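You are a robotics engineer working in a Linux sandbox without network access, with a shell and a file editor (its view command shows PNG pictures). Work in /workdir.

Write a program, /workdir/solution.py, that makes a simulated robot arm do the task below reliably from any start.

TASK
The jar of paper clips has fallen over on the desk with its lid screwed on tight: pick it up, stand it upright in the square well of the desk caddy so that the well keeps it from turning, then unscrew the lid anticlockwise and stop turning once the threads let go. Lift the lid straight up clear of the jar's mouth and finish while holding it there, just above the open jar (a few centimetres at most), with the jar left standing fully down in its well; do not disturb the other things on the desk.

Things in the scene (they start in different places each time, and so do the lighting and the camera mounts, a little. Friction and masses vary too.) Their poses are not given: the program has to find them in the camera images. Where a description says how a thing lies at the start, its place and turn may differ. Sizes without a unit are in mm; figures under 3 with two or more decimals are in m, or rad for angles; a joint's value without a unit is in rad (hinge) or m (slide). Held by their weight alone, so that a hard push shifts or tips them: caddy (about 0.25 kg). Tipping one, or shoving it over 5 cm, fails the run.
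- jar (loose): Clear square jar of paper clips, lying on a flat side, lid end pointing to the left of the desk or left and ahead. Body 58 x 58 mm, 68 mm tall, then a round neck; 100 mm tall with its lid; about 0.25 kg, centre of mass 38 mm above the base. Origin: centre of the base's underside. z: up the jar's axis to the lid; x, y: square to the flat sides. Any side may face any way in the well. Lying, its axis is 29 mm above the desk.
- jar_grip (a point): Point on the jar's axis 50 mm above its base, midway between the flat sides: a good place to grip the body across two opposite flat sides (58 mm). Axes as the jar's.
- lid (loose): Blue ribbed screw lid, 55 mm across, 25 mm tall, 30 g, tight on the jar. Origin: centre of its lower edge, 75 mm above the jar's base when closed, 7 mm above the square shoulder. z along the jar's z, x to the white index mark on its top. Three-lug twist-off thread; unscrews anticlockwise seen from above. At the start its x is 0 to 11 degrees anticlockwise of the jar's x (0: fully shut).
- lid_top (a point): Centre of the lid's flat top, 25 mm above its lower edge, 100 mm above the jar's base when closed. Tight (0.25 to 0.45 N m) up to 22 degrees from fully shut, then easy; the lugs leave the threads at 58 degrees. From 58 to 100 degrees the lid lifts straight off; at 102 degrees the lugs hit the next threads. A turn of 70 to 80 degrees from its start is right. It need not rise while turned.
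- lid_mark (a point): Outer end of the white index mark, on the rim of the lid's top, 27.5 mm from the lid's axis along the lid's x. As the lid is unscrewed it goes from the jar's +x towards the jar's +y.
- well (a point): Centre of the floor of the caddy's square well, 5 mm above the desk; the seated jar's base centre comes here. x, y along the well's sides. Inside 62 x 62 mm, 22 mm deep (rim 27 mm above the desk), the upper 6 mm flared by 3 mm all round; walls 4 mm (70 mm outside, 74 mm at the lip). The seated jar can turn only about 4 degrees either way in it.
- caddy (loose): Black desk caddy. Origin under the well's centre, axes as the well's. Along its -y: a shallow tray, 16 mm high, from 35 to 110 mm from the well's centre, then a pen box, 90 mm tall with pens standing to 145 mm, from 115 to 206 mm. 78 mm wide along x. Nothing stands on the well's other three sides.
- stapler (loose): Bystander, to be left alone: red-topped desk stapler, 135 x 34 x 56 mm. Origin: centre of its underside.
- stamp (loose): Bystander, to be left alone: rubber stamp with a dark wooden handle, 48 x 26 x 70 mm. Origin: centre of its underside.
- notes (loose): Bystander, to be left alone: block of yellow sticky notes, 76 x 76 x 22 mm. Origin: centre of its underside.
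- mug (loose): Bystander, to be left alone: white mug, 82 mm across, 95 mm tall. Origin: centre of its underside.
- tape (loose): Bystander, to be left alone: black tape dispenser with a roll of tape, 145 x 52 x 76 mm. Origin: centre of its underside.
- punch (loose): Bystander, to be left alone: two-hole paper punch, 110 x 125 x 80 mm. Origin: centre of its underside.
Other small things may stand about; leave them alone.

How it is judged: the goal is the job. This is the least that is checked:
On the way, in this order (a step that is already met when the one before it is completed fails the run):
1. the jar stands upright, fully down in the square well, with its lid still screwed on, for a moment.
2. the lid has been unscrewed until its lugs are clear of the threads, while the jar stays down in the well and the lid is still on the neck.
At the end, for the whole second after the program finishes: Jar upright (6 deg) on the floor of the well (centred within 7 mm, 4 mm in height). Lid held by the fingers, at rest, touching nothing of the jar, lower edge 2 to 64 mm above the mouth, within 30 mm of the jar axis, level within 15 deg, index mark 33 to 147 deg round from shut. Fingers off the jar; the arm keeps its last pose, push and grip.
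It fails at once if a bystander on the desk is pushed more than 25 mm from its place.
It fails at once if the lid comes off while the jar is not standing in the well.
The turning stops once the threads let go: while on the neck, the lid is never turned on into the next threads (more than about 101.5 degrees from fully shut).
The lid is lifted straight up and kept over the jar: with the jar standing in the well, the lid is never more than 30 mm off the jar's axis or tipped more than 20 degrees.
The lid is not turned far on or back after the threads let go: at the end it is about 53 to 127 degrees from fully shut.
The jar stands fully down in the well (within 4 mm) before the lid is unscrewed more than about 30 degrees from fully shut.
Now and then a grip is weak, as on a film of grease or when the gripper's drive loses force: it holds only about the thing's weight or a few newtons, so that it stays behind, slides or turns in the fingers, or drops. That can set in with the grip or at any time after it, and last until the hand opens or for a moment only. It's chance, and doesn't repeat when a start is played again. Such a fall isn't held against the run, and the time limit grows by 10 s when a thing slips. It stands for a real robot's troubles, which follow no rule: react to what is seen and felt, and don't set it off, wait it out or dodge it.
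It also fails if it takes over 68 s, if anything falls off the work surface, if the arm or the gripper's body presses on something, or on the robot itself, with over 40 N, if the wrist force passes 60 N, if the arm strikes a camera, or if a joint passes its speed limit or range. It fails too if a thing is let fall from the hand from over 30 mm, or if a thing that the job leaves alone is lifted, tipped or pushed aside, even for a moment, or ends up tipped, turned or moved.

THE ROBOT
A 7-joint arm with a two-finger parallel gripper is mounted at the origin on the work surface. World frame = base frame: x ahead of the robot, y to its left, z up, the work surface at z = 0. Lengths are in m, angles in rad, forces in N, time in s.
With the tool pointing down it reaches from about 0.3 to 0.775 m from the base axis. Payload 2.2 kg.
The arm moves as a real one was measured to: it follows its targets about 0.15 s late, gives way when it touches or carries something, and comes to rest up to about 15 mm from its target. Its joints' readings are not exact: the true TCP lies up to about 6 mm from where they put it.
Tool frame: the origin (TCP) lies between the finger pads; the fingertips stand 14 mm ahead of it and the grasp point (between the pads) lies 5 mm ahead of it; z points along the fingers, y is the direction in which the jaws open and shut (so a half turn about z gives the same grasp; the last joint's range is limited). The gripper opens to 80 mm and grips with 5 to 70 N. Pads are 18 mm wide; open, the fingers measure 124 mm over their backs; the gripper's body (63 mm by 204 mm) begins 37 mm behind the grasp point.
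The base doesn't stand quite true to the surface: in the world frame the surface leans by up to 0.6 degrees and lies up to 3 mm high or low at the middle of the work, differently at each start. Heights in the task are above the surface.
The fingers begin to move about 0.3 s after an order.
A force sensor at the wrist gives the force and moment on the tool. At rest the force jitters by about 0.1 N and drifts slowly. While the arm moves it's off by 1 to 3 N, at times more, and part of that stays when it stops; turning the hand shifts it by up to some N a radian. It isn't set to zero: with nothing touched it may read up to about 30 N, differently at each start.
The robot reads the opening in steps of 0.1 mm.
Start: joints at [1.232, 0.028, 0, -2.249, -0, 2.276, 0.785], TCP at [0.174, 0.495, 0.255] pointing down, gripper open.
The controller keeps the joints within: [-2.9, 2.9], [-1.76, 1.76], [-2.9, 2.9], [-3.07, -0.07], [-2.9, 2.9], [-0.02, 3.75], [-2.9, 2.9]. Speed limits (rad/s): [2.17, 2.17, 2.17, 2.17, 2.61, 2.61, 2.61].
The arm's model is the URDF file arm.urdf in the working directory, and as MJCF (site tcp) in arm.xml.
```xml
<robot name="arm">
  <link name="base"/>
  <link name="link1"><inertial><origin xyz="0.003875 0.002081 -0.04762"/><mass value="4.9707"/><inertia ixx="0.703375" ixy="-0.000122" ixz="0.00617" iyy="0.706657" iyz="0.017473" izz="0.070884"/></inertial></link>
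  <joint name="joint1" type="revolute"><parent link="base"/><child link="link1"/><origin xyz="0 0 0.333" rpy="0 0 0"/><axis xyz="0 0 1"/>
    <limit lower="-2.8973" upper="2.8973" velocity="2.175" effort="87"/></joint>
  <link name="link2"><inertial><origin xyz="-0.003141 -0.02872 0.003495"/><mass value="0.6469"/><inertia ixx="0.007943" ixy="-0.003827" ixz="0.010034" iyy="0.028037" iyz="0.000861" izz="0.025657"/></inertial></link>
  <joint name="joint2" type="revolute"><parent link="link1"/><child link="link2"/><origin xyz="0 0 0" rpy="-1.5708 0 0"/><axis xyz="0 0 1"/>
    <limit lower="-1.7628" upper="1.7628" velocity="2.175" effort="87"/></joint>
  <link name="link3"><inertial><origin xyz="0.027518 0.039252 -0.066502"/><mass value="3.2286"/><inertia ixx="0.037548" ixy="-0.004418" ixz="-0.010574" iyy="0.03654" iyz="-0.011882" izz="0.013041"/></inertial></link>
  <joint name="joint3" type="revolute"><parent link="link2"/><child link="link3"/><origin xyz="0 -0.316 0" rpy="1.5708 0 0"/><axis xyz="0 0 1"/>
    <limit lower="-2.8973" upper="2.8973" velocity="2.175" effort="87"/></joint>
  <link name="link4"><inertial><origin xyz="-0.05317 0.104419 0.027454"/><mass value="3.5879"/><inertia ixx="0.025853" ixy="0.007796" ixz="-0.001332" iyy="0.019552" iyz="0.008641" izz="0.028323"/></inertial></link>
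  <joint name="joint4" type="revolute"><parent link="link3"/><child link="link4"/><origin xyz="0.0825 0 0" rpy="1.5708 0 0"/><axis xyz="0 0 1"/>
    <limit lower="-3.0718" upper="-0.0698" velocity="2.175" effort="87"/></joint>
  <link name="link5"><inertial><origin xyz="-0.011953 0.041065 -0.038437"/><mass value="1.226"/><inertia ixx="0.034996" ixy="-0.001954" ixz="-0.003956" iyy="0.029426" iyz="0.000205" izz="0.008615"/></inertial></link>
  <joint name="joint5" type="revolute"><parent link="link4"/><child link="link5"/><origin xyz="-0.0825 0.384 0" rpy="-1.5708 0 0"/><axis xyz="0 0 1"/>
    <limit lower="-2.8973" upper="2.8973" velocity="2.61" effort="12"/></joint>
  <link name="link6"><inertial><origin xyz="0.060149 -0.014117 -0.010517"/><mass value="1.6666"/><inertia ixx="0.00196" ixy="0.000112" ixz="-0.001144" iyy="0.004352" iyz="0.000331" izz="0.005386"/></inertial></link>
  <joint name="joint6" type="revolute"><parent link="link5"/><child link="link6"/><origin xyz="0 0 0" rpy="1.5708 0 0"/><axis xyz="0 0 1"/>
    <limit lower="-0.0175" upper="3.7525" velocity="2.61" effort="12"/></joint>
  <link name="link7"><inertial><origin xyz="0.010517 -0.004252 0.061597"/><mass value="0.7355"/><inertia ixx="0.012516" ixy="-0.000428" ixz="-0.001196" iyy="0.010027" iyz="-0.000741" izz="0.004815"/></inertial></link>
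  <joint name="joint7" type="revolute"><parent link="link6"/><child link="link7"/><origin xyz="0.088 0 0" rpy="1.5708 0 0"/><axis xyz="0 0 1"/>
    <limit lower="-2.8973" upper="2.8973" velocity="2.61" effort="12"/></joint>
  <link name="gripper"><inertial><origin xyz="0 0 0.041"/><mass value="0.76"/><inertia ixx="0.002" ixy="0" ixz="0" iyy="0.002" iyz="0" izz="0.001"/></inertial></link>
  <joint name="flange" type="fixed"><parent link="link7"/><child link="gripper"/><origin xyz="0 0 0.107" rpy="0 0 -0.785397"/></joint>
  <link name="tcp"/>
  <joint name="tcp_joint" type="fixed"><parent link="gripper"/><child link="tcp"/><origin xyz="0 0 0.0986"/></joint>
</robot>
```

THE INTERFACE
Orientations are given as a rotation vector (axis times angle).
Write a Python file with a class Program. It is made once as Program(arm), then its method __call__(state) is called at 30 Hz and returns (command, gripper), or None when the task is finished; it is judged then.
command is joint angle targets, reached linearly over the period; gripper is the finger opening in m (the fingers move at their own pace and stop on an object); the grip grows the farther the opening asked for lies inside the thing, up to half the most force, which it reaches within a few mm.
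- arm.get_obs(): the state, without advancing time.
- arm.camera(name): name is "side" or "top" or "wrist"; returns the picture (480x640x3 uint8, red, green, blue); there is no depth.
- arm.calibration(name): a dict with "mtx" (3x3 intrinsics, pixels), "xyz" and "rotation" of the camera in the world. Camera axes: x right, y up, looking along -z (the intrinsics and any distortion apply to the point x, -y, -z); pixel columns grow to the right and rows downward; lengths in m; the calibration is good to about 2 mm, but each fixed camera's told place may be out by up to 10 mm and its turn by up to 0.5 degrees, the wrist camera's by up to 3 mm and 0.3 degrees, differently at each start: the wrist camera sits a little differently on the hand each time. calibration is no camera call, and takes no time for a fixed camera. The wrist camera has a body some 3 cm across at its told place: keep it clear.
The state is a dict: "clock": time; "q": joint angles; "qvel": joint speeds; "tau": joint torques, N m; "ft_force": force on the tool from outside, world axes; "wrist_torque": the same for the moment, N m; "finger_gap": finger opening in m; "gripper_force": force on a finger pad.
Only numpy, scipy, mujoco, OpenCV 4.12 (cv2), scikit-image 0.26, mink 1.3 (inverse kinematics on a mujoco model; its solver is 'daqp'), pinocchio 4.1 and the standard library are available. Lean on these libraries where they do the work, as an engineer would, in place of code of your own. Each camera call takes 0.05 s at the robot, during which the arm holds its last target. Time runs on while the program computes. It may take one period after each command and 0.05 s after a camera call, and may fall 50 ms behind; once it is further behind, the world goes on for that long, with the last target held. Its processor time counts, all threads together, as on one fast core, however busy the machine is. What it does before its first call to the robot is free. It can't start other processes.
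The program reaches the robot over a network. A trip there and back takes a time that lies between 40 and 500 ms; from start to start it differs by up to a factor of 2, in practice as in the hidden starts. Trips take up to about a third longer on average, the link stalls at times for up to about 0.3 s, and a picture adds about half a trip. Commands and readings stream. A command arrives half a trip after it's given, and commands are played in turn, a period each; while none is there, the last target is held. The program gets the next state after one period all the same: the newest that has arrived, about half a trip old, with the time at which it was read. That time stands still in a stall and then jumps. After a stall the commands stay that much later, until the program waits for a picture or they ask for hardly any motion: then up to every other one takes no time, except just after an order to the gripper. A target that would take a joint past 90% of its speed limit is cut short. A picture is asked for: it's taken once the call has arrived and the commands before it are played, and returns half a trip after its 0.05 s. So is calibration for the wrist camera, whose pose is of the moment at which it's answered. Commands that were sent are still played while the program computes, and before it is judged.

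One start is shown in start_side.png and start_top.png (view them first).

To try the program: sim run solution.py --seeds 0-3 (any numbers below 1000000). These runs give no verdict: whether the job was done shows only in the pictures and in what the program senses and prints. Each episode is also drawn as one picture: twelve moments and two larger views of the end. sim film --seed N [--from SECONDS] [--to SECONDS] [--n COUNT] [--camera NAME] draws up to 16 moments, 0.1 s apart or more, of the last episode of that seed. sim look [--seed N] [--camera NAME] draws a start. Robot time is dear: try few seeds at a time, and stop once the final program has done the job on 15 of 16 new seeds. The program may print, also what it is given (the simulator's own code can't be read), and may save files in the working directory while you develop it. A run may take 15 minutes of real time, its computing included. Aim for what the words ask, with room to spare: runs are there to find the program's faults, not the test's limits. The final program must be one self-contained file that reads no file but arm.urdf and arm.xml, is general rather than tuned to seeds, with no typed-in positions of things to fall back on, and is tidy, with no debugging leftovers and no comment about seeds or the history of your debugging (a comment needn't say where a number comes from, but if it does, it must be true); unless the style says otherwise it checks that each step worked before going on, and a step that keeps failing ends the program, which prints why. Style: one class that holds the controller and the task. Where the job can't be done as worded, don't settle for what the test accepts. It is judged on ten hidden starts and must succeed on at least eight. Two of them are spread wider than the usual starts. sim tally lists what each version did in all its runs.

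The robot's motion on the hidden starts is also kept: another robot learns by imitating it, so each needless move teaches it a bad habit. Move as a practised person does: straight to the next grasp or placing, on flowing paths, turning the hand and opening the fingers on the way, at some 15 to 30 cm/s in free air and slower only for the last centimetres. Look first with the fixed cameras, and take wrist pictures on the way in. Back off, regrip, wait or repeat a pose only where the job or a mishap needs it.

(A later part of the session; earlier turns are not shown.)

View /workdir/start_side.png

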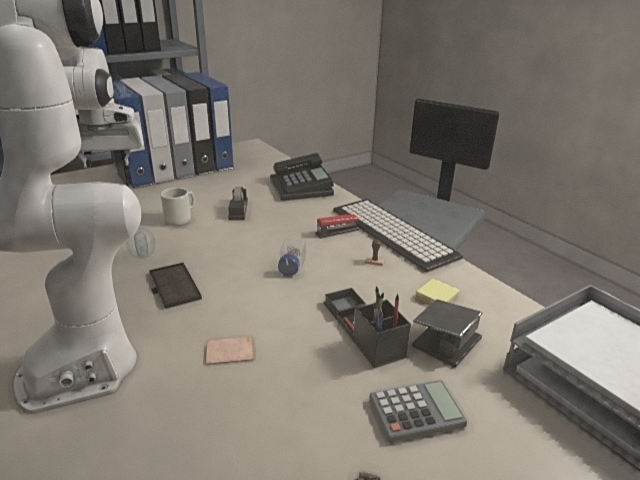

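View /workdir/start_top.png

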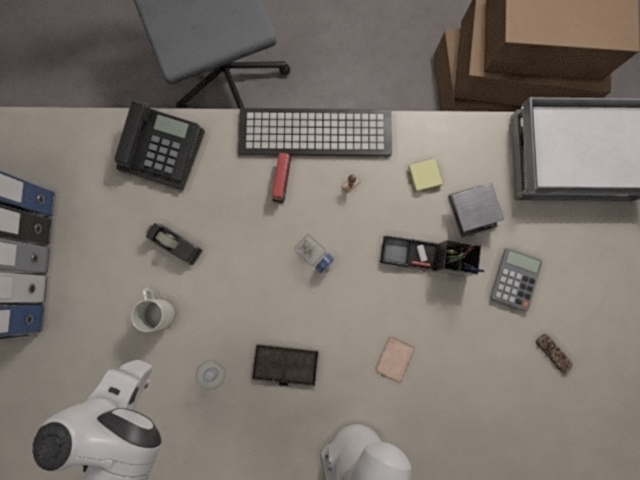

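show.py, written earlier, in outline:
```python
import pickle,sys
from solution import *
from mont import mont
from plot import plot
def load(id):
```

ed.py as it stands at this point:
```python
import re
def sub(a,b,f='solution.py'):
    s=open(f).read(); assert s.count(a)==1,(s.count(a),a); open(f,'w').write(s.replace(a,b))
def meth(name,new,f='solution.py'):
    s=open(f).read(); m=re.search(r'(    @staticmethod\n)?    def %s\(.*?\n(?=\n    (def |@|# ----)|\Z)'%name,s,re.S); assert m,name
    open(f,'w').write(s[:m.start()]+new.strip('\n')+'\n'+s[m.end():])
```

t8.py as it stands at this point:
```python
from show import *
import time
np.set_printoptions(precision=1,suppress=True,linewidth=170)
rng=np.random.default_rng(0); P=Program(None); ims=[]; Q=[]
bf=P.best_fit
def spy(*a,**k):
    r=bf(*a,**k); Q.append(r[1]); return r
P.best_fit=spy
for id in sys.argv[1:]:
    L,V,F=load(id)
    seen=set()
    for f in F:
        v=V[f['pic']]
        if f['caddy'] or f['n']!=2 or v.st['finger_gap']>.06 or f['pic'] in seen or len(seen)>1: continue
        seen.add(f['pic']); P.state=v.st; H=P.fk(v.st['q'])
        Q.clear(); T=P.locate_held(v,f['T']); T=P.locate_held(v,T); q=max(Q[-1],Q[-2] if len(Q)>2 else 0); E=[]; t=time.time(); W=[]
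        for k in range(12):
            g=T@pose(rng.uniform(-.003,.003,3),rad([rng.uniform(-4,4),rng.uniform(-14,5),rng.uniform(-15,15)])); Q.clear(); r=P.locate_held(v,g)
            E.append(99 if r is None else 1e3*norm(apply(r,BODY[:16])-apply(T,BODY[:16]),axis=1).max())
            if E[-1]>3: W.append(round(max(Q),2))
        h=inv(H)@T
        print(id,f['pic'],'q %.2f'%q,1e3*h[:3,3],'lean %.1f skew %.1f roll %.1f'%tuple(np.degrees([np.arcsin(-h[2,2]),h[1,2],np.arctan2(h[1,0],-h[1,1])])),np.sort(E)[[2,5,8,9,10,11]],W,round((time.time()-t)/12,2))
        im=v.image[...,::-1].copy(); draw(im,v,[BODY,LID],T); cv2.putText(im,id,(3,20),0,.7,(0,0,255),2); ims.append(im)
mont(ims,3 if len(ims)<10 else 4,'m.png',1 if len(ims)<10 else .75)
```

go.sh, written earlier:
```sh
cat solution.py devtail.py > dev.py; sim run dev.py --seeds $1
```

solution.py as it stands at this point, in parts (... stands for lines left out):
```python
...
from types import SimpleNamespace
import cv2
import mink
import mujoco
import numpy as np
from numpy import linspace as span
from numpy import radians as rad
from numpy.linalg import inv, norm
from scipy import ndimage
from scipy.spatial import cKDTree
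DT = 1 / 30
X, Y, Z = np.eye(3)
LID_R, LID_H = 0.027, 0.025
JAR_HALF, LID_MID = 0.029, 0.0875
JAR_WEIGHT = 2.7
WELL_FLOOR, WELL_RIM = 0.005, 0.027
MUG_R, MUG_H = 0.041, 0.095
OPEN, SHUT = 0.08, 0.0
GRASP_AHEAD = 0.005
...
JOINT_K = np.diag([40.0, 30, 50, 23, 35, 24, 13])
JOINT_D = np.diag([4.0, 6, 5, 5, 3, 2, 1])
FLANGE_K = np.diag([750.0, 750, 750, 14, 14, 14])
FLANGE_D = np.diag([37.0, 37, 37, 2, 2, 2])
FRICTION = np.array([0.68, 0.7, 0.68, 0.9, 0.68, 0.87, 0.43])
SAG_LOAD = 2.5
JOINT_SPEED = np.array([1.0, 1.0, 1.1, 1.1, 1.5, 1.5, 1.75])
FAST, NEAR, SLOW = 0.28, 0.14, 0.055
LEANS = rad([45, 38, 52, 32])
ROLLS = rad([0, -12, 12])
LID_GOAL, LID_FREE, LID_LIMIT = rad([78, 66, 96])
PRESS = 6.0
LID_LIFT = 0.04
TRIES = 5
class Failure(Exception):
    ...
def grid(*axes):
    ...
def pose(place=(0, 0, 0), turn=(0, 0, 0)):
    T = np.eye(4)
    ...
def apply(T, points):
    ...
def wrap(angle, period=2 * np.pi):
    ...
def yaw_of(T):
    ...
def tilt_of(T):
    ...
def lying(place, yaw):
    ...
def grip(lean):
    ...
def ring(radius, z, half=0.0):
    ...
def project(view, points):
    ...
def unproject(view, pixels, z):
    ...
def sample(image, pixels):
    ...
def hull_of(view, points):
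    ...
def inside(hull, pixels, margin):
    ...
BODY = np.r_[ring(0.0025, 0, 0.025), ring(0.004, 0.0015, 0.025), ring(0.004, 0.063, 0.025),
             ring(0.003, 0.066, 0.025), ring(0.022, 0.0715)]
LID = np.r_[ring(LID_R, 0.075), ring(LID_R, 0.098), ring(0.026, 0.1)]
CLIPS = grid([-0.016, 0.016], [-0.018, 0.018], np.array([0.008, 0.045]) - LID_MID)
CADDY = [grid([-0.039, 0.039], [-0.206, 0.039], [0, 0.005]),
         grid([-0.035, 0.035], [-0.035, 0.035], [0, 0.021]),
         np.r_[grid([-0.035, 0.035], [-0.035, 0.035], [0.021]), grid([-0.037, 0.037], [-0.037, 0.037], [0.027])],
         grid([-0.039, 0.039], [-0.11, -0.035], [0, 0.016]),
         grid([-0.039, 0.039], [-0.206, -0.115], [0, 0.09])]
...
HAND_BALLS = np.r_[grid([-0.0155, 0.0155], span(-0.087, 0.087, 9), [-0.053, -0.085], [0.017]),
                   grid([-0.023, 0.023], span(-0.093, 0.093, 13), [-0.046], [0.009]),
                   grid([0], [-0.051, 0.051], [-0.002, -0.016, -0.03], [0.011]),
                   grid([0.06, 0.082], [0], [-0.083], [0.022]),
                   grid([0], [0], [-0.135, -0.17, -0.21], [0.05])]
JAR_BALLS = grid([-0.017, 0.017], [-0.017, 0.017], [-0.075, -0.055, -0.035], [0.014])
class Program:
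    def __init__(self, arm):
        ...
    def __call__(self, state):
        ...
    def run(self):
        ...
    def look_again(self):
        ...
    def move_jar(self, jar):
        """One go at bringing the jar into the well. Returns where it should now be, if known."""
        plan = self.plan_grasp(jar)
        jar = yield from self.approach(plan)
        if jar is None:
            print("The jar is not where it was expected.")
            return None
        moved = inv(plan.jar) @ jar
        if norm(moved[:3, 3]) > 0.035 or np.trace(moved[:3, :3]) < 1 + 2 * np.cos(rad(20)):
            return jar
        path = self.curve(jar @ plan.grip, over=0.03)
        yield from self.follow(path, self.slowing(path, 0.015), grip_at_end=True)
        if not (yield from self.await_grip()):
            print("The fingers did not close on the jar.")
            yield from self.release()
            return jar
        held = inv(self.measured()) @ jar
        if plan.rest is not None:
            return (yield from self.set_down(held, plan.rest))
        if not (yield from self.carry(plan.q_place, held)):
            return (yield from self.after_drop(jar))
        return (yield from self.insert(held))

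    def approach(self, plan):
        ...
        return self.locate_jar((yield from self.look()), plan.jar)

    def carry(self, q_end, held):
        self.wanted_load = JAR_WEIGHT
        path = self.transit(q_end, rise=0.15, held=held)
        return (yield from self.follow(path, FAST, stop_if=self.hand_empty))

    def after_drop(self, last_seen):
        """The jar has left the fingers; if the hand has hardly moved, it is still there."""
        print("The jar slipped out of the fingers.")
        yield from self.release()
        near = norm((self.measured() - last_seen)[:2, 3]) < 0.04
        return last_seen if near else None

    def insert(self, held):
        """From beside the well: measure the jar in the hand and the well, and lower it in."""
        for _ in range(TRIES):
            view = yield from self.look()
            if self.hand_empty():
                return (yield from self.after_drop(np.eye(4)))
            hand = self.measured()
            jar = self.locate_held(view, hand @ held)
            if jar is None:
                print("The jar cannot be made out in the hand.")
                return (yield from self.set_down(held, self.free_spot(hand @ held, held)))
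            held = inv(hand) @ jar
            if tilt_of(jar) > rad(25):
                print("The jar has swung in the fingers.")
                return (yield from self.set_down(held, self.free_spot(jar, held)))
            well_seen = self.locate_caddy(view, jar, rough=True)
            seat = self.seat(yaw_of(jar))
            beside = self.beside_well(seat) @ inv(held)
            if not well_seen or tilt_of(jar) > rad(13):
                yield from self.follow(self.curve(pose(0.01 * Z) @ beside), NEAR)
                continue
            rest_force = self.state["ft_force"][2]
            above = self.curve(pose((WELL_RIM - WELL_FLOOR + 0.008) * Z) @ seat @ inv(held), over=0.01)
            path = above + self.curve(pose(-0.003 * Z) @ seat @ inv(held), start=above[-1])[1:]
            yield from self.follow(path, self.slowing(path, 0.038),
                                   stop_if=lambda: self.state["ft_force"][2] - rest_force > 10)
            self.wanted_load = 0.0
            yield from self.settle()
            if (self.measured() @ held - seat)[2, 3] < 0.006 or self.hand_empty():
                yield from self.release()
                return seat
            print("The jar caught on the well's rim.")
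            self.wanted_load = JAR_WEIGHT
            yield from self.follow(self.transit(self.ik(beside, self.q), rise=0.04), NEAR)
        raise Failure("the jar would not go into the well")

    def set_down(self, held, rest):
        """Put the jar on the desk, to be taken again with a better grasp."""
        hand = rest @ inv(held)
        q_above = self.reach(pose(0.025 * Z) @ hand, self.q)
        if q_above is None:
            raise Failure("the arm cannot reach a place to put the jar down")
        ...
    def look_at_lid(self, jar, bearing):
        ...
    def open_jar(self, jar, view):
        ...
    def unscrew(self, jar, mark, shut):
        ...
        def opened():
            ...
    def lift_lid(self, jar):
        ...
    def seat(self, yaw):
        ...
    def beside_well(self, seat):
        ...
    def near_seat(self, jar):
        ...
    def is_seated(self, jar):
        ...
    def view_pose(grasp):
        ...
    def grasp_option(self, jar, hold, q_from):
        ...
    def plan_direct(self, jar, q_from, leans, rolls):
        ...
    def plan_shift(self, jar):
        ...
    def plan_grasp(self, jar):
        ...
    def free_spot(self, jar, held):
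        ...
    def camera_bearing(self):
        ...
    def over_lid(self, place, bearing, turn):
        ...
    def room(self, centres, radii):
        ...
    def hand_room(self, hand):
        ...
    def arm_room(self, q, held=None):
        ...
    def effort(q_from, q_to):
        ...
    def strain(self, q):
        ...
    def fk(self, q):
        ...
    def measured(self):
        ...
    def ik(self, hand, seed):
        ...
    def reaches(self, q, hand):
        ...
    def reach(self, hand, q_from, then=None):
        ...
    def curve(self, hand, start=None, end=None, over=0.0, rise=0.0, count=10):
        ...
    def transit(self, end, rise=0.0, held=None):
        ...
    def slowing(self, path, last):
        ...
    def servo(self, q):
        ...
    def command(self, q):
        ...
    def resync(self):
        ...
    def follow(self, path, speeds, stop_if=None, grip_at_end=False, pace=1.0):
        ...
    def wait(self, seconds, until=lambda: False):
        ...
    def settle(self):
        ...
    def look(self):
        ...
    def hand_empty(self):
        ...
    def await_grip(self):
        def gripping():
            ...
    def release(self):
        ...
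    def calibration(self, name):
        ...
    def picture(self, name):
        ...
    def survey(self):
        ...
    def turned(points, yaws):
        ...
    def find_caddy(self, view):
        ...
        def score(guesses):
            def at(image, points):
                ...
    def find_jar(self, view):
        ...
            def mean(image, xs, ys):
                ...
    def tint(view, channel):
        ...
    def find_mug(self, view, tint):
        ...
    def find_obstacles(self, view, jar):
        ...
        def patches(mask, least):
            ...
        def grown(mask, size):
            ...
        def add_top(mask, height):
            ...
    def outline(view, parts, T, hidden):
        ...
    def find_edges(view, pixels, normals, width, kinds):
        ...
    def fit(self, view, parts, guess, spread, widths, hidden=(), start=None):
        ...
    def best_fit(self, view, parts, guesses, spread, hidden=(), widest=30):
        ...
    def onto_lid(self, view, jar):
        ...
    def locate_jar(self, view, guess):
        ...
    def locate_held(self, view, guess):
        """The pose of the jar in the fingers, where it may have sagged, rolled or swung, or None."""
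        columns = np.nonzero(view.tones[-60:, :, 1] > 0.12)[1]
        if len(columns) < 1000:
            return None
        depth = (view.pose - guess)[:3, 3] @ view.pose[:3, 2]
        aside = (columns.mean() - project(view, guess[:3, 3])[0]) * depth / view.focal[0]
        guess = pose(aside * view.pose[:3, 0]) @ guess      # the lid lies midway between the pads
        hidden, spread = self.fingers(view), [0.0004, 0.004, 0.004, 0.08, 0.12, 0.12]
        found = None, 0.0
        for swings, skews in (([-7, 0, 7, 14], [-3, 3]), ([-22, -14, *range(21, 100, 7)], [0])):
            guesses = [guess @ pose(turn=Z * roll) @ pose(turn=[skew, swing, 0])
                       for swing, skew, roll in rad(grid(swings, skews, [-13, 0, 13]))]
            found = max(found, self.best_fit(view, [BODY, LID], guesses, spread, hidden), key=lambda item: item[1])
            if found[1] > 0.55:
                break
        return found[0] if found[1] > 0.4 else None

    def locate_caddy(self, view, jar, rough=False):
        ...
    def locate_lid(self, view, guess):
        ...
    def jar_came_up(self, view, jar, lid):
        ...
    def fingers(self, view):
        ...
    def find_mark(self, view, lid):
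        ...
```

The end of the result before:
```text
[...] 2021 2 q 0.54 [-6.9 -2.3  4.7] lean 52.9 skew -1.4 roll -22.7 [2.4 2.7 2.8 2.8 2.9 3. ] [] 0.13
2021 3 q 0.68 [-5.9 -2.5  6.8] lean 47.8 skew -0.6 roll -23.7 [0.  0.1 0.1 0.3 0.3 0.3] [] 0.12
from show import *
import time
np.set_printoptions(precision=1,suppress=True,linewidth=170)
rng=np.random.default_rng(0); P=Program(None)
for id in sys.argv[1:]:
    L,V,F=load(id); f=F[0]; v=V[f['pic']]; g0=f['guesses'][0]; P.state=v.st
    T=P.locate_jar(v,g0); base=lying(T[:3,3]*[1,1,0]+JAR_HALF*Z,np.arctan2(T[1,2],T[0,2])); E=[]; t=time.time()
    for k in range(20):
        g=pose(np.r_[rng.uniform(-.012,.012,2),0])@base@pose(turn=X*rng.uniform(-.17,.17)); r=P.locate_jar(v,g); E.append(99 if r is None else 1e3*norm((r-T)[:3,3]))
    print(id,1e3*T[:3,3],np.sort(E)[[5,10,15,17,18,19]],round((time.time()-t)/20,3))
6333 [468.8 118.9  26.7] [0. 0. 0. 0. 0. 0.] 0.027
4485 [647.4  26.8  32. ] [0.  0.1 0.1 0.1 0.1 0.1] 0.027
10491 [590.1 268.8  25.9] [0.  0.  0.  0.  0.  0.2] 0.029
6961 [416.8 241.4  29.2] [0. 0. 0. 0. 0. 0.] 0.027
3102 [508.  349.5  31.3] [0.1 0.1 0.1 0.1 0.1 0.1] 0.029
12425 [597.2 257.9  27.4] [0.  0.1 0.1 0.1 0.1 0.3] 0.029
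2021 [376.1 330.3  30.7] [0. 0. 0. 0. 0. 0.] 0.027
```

```bash
cd /workdir && cat > t11.py <<'E'
from show import *
np.set_printoptions(precision=1,suppress=True,linewidth=170)
rng=np.random.default_rng(0); P=Program(None); Q=[]
bf=P.best_fit
def spy(*a,**k):
    r=bf(*a,**k); Q.append(round(float(r[1]),2)); return r
P.best_fit=spy
for id in sys.argv[1:]:
    L,V,F=load(id)
    f=[f for f in F if not f['caddy'] and f['n']==2 and V[f['pic']].st['finger_gap']<.06][0]
    v=V[f['pic']]; P.state=v.st; H=P.fk(v.st['q'])
    for k in range(12):
        g=f['T']@pose(rng.uniform(-.003,.003,3),rad([rng.uniform(-2,2),rng.uniform(-10,3),rng.uniform(-12,12)])); Q.clear(); T=P.locate_held(v,g)
        if T is None: print(None,Q); continue
        h=inv(H)@T
        print(id,Q,1e3*h[:3,3],'lean %.1f skew %.1f roll %.1f'%tuple(np.degrees([np.arcsin(-h[2,2]),h[1,2],np.arctan2(h[1,0],-h[1,1])])),'base',1e3*apply(T,-LID_MID*Z))
E
python t11.py 12425 2021
```

```text
12425 [0.5, 0.31] [ 1.5 -2.7 -0.5] lean 33.8 skew -2.2 roll 1.7 base [ 442.7 -159.1   48.2]
12425 [0.5, 0.32] [ 1.5 -2.6 -0.5] lean 33.8 skew -2.3 roll 1.5 base [ 442.7 -159.2   48.2]
12425 [0.5, 0.35] [ 1.5 -2.8 -0.6] lean 33.8 skew -2.2 roll 2.1 base [ 442.6 -159.1   48.2]
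12425 [0.53, 0.31] [ 1.5 -2.5  0.5] lean 32.2 skew -1.8 roll 2.1 base [ 442.3 -157.6   47.5]
12425 [0.5, 0.34] [ 0.2 -2.8 -0.4] lean 32.2 skew -1.8 roll 2.8 base [ 442.  -157.5   49.2]
12425 [0.5, 0.3] [ 1.5 -2.7 -0.5] lean 33.8 skew -2.2 roll 1.8 base [ 442.7 -159.1   48.2]
12425 [0.51, 0.35] [ 0.2 -2.7 -0.4] lean 32.2 skew -1.8 roll 2.6 base [ 442.1 -157.5   49.1]
12425 [0.5, 0.3] [ 1.5 -2.6 -0.5] lean 33.8 skew -2.3 roll 1.4 base [ 442.8 -159.2   48.2]
12425 [0.52, 0.51] [ 0.2 -2.6 -0.3] lean 32.3 skew -1.8 roll 2.1 base [ 442.2 -157.6   49.1]
12425 [0.5, 0.31] [ 1.5 -2.8 -0.5] lean 33.7 skew -2.2 roll 2.0 base [ 442.6 -159.1   48.2]
12425 [0.53, 0.3] [ 1.6 -2.7  0.5] lean 32.3 skew -1.8 roll 2.5 base [ 442.1 -157.6   47.5]
12425 [0.5, 0.3] [ 1.5 -2.7 -0.5] lean 33.8 skew -2.2 roll 1.6 base [ 442.7 -159.1   48.2]
2021 [0.53, 0.38] [-4.1 -3.  -0.6] lean 55.0 skew -1.3 roll -22.0 base [ 574.2 -204.1   56.3]
2021 [0.5, 0.41] [-2.4 -3.4 -4. ] lean 56.7 skew -1.4 roll -21.5 base [ 574.2 -202.8   57.8]
2021 [0.52, 0.43] [-3.8 -3.1 -1.2] lean 55.3 skew -1.4 roll -22.0 base [ 574.2 -203.8   56.6]
2021 [0.45, 0.32] [ 0.  -3.3  0.2] lean 59.3 skew -2.3 roll -21.3 base [ 574.6 -208.5   54.8]
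2021 [0.54, 0.43] [-4.1 -2.9 -0.5] lean 55.0 skew -1.3 roll -22.0 base [ 574.2 -204.1   56.3]
2021 [0.44, 0.44] [ 0.  -3.3  0.1] lean 59.3 skew -2.3 roll -21.3 base [ 574.6 -208.5   54.9]
2021 [0.45, 0.38] [-4.4 -2.7 -0.4] lean 55.4 skew -0.8 roll -8.3 base [ 573.6 -204.9   56.6]
None [0.39, 0.35]
2021 [0.42, 0.42] [-1.4 -2.9 -6.3] lean 58.4 skew -2.4 roll -17.7 base [ 576.1 -203.2   59.5]
2021 [0.44, 0.32] [-0.3 -3.3  0.3] lean 59.0 skew -2.2 roll -21.4 base [ 574.5 -208.4   54.9]
2021 [0.52, 0.32] [-3.3 -3.2 -2.2] lean 55.8 skew -1.4 roll -21.8 base [ 574.2 -203.5   57.1]
2021 [0.42, 0.33] [-1.3 -2.8 -6.5] lean 58.4 skew -2.4 roll -17.4 base [ 576.2 -203.    59.5]
```

```bash
cd /workdir && python - <<'E'
from ed import *
sub("[0.0004, 0.004, 0.004, 0.08, 0.12, 0.12]","[0.0008, 0.004, 0.004, 0.08, 0.12, 0.12]")
sub("if found[1] > 0.55:","if found[1] > 0.5:")
meth('insert','''
    def insert(self, held):
        """From beside the well: measure the jar in the hand and the well, and lower it in."""
        for _ in range(3):
            view = yield from self.look()
            if self.hand_empty():
                return (yield from self.after_drop())
            hand = self.measured()
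            jar = self.locate_held(view, hand @ held)
            if jar is None:
                print("The jar cannot be made out in the hand.")
                break
            held = inv(hand) @ jar
            if tilt_of(jar) > rad(25):
                print("The jar has swung in the fingers.")
                break
            well_seen = self.locate_caddy(view, jar, rough=True)
            seat = self.seat(yaw_of(jar))
            beside = self.beside_well(seat) @ inv(held)
            if not well_seen or tilt_of(jar) > rad(13):
                yield from self.follow(self.curve(pose(0.01 * Z) @ beside), NEAR)
                continue
            rest_force = self.state["ft_force"][2]
            above = self.curve(pose((WELL_RIM - WELL_FLOOR + 0.008) * Z) @ seat @ inv(held), over=0.01)
            path = above + self.curve(pose(-0.003 * Z) @ seat @ inv(held), start=above[-1])[1:]
            yield from self.follow(path, self.slowing(path, 0.038),
                                   stop_if=lambda: self.state["ft_force"][2] - rest_force > 10)
            self.wanted_load = 0.0
            yield from self.settle()
            if (self.measured() @ held - seat)[2, 3] < 0.006 or self.hand_empty():
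                yield from self.release()
                return seat
            print("The jar caught on the well's rim.")
            self.wanted_load = JAR_WEIGHT
            yield from self.follow(self.transit(self.ik(beside, self.q), rise=0.04), NEAR)
        return (yield from self.set_down(held, self.free_spot(self.measured() @ held, held)))
''')
meth('after_drop','''
    def after_drop(self, expected=None):
        """The jar has left the fingers. Returns the pose expected for it if the hand is still there."""
        print("The jar slipped out of the fingers.")
        yield from self.release()
        near = expected is not None and norm((self.measured() - expected)[:2, 3]) < 0.04
        return expected if near else None
''')
E
python t11.py 12425 2021; python t8.py 6333 4485 10491 6961 12425 2021; sh go.sh 1,70
```

```text
12425 [0.5] [ 1.5 -2.6 -0.5] lean 33.8 skew -2.2 roll 1.5 base [ 442.7 -159.2   48.2]
12425 [0.5] [ 1.4 -2.4 -0.5] lean 33.8 skew -2.3 roll 0.7 base [ 443.  -159.3   48.2]
12425 [0.5] [ 1.4 -1.9 -0.6] lean 33.9 skew -2.3 roll -1.3 base [ 443.5 -159.4   48.4]
12425 [0.54] [ 1.5 -2.3  0.6] lean 32.2 skew -1.8 roll 1.4 base [ 442.4 -157.7   47.6]
12425 [0.5] [ 0.1 -3.  -0.5] lean 32.2 skew -1.8 roll 3.6 base [ 441.8 -157.3   49.3]
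12425 [0.5] [ 1.5 -2.7 -0.5] lean 33.8 skew -2.2 roll 1.8 base [ 442.6 -159.1   48.2]
12425 [0.51] [ 0.2 -2.8 -0.4] lean 32.2 skew -1.8 roll 2.8 base [ 442.  -157.5   49.1]
12425 [0.51] [ 1.4 -2.3 -0.5] lean 33.8 skew -2.3 roll 0.4 base [ 443.1 -159.3   48.2]
12425 [0.51] [ 0.1 -2.4 -0.3] lean 32.3 skew -1.8 roll 1.5 base [ 442.4 -157.7   49.1]
12425 [0.5] [ 1.6 -2.9 -0.5] lean 33.7 skew -2.2 roll 2.6 base [ 442.4 -159.    48.2]
12425 [0.53] [ 1.5 -2.3  0.6] lean 32.3 skew -1.8 roll 1.3 base [ 442.5 -157.7   47.6]
12425 [0.51] [ 1.4 -2.  -0.5] lean 33.8 skew -2.3 roll -0.8 base [ 443.4 -159.4   48.3]
2021 [0.54] [-4.3 -2.8  0. ] lean 54.7 skew -1.2 roll -22.0 base [ 574.2 -204.3   56. ]
2021 [0.51] [-2.8 -3.5 -3.1] lean 56.3 skew -1.6 roll -21.8 base [ 574.3 -203.1   57.5]
2021 [0.54] [-4.3 -2.8 -0. ] lean 54.8 skew -1.2 roll -22.1 base [ 574.2 -204.3   56.1]
2021 [0.44, 0.32] [-0.1 -3.4  0.3] lean 59.2 skew -2.3 roll -21.5 base [ 574.5 -208.5   54.8]
2021 [0.54] [-4.2 -2.8 -0.3] lean 54.9 skew -1.2 roll -22.0 base [ 574.2 -204.2   56.2]
2021 [0.48, 0.44] [-4.2 -2.  -0.8] lean 55.8 skew -0.4 roll -9.6 base [ 573.6 -204.9   56.9]
2021 [0.48, 0.39] [-4.3 -2.1 -0.4] lean 55.5 skew -0.4 roll -9.2 base [ 573.6 -204.9   56.6]
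2021 [0.41, 0.37] [-0.5 -2.  -7.3] lean 58.2 skew -2.0 roll -15.2 base [ 576.8 -201.6   59.3]
2021 [0.51] [-4.1 -1.8 -0.6] lean 55.2 skew -1.5 roll -18.9 base [ 575.6 -204.5   56.4]
2021 [0.45, 0.33] [ 0.2 -3.4  0. ] lean 59.4 skew -2.4 roll -21.4 base [ 574.6 -208.5   54.9]
2021 [0.52] [-3.3 -3.3 -2.1] lean 55.8 skew -1.5 roll -21.9 base [ 574.3 -203.5   57. ]
2021 [0.41, 0.33] [-0.5 -2.6 -7.7] lean 58.9 skew -2.3 roll -16.4 base [ 576.6 -202.3   59.9]
6333 2 q 0.76 [ 5.1 -0.4 -8.7] lean 50.0 skew -1.0 roll -1.5 [0. 0. 0. 0. 0. 0.] [] 0.13
4485 3 q 0.87 [ 0.1 -1.8  2.3] lean 45.6 skew -0.5 roll -0.4 [0. 0. 0. 0. 0. 0.] [] 0.13
10491 2 q 0.54 [-3.7  0.5  4.7] lean 35.0 skew -0.2 roll -10.9 [0.  0.  0.1 0.1 0.1 0.1] [] 0.13
6961 2 q 0.75 [-0.7  1.1 -1. ] lean 39.4 skew -0.2 roll 0.9 [0.  0.  0.  0.  0.1 0.1] [] 0.13
12425 2 q 0.50 [ 1.5 -2.6 -0.5] lean 33.8 skew -2.3 roll 1.3 [0.4 1.1 2.5 2.6 5.9 6. ] [np.float64(0.41), np.float64(0.42)] 0.19
2021 2 q 0.62 [-6.9 -1.6  5.3] lean 52.0 skew -0.6 roll -22.5 [0.6 0.7 0.8 1.  1.2 1.3] [] 0.13
2021 3 q 0.73 [-5.2 -2.   5.5] lean 48.5 skew -0.3 roll -23.4 [0.  0.  0.  0.1 0.2 0.3] [] 0.14
seed 1: ran (18.27 s, 1.17 s of it while the program computed)
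  peaks (forces smoothed over 0.04 s; joint_speed as a share of its limit): {'wrist_N': 6.95, 'joint_speed': 0.67}
  printed:
    plan [369.9 336.6  29. ] lean 38 roll -12 room 12 
    3.6 pic1 err [-0.3 -1.7 -0.1] v 0.000
         jar   q 0.73 [376.1 330.3  30.7] tilt 89.5 yaw 21.1 inhand [-16.   10.9  70.6] lean 38.9 skew -0.8
    5.1 grip True 56.0 mm 35 N err [ 0.8  0.9 -0.1]
    8.1 pic2 err [ 1.1 -0.  -0.1] v 0.001
         jar   q 0.79 [ 577.3 -180.3  136.3] tilt 2.1 yaw 90.4 inhand [-2.2 -1.9  3. ] lean 38.4 skew -1.8
         caddy q 0.74 [ 589.7 -221.2    1.8] tilt 1.2 yaw 2.7 
    12.0 pic3 err [ 1.3 -0.6 -1.1] v 0.016
         jar   q 0.56 [ 590.8 -223.4   93.3] tilt 1.5 yaw 92.7 inhand [-2.  -1.9 32.9] lean 88.5 skew 1.4
         caddy q 0.85 [ 588.8 -225.7    2.4] tilt 0.6 yaw 2.8 
         mark 94.8
    13.3 grip True 55.3 mm 35 N err [-0.8  0.2  0.6]
    15.5 pic4 err [-0.6  0.8  0.1] v 0.008
         lid   q 0.60 [ 588.  -224.    96.6] tilt 1.6 yaw 163.9 inhand [ 1.7 -2.1 -3.2] lean 88.3 skew 0.0
         lid   q 0.60 [ 588.  -224.    96.6] tilt 1.6 yaw 163.9 inhand [ 1.7 -2.1 -3.2] lean 88.3 skew 0.0
         caddy q 0.88 [ 591.7 -227.6    1.2] tilt 0.5 yaw 2.9 
         mark 167.3
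    16.9 pic5 err [ 0.2 -0.4 -1.9] v 0.001
         body  q 0.70 [ 590.4 -226.9   93.8] tilt 1.8 yaw 94.9 inhand [-1.2 -3.7 37.7] lean 88.3 skew -0.1
         body  q 0.47 [ 590.5 -226.4  131.2] tilt 1.5 yaw 94.0 inhand [-1.1 -3.2  0.3] lean 88.6 skew -0.1
         lid   q 0.60 [ 588.9 -224.5  133.5] tilt 1.5 yaw 164.1 inhand [ 1.  -1.9 -2. ] lean 88.6 skew -0.7
         lid   q 0.60 [ 588.9 -224.5  133.5] tilt 1.5 yaw 164.1 inhand [ 1.  -1.9 -2. ] lean 88.6 skew -0.7
    The lid is off and held above the jar.
    id 2021
seed 70: ran (26.43 s, 1.57 s of it while the program computed)
  peaks (forces smoothed over 0.04 s; joint_speed as a share of its limit): {'wrist_N': 6.92, 'joint_speed': 0.69}
  printed:
    plan [596.1 271.   29. ] lean 32 roll 0 room 53 
    4.3 pic1 err [-0.9  0.3  0.5] v 0.014
         jar   q 0.73 [597.2 257.8  27.3] tilt 90.0 yaw -173.9 inhand [-18.  -13.4  72.6] lean 32.2 skew -2.0
    5.9 grip True 54.9 mm 35 N err [0.1 0.6 0.4]
    8.9 pic2 err [ 0.4 -0.8  0.1] v 0.001
         jar   q 0.40 [ 440.1 -153.6  135.6] tilt 6.4 yaw 85.7 inhand [ 1.9 -2.5 -1.2] lean 38.1 skew -1.8
         jar   q 0.39 [ 439.5 -156.6  138. ] tilt 1.2 yaw 81.3 inhand [-1.7 -2.7  0. ] lean 33.1 skew -0.1
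    The jar cannot be made out in the hand.
    plan [521.8 -76.3  87.5] lean 45 roll 0 room 74 
    12.5 pic3 err [-0.4 -1.   0.7] v 0.001
         jar   q 0.51 [520.1 -78.8  83.2] tilt 0.7 yaw 81.3 inhand [27.9 -1.3 69.1] lean 43.7 skew 0.4
    14.1 grip True 55.1 mm 35 N err [1.2 0.1 0.9]
    15.6 pic4 err [-0.7 -0.4  0.2] v 0.001
         jar   q 0.74 [ 438.7 -152.9  135. ] tilt 0.9 yaw 85.4 inhand [ 2.9 -2.9 -0.5] lean 45.9 skew -0.0
         caddy q 0.76 [ 437.2 -194.3   -5.5] tilt 0.2 yaw -4.1 
    19.6 pic5 err [ 0.4 -0.6 -0.6] v 0.005
         jar   q 0.54 [ 438.7 -197.6   89. ] tilt 0.2 yaw 83.9 inhand [-2.2  1.2 30.3] lean 89.7 skew 0.1
         caddy q 0.86 [ 437.8 -196.3   -3. ] tilt 0.4 yaw -4.0 
         mark 89.2
    21.0 grip True 55.3 mm 35 N err [ 0.6 -0.4  0.6]
    23.4 pic6 err [ 0.4 -0.7  0.1] v 0.001
         lid   q 0.50 [ 436.9 -200.5   90.1] tilt 0.9 yaw 158.1 inhand [ 1.2 -2.9 -1. ] lean 89.2 skew 0.3
         lid   q 0.50 [ 436.9 -200.5   90.1] tilt 0.9 yaw 158.1 inhand [ 1.2 -2.9 -1. ] lean 89.2 skew 0.3
         caddy q 0.88 [ 439.  -199.9   -4.6] tilt 0.2 yaw -4.0 
         mark 167.5
    25.0 pic7 err [-0.4 -0.4 -1.7] v 0.001
         body  q 0.74 [ 439.3 -201.2   89.6] tilt 0.4 yaw 85.4 inhand [-1.7 -1.9 37.8] lean 89.5 skew 0.2
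         body  q 0.38 [ 438.3 -202.8  127.1] tilt 0.9 yaw 85.4 inhand [-1.2 -3.9  0.4] lean 89.1 skew -0.9
         lid   q 0.44 [ 436.5 -200.5  128.8] tilt 1.3 yaw 158.4 inhand [ 1.4 -2.5 -1.4] lean 89.1 skew 0.1
         lid   q 0.44 [ 440.3 -202.7  121.1] tilt 1.2 yaw 158.4 inhand [-3.  -3.1  6.3] lean 89.2 skew 0.6
    The lid is off and held above the jar.
    id 12425
seed 1 drawn, picture: /workdir/pics/film_16_1.png
seed 70 drawn, picture: /workdir/pics/film_16_70.png
2 run
```

```bash
cd /workdir && python show.py 12425
```

View /workdir/m.png

View /workdir/pics/film_16_70.png

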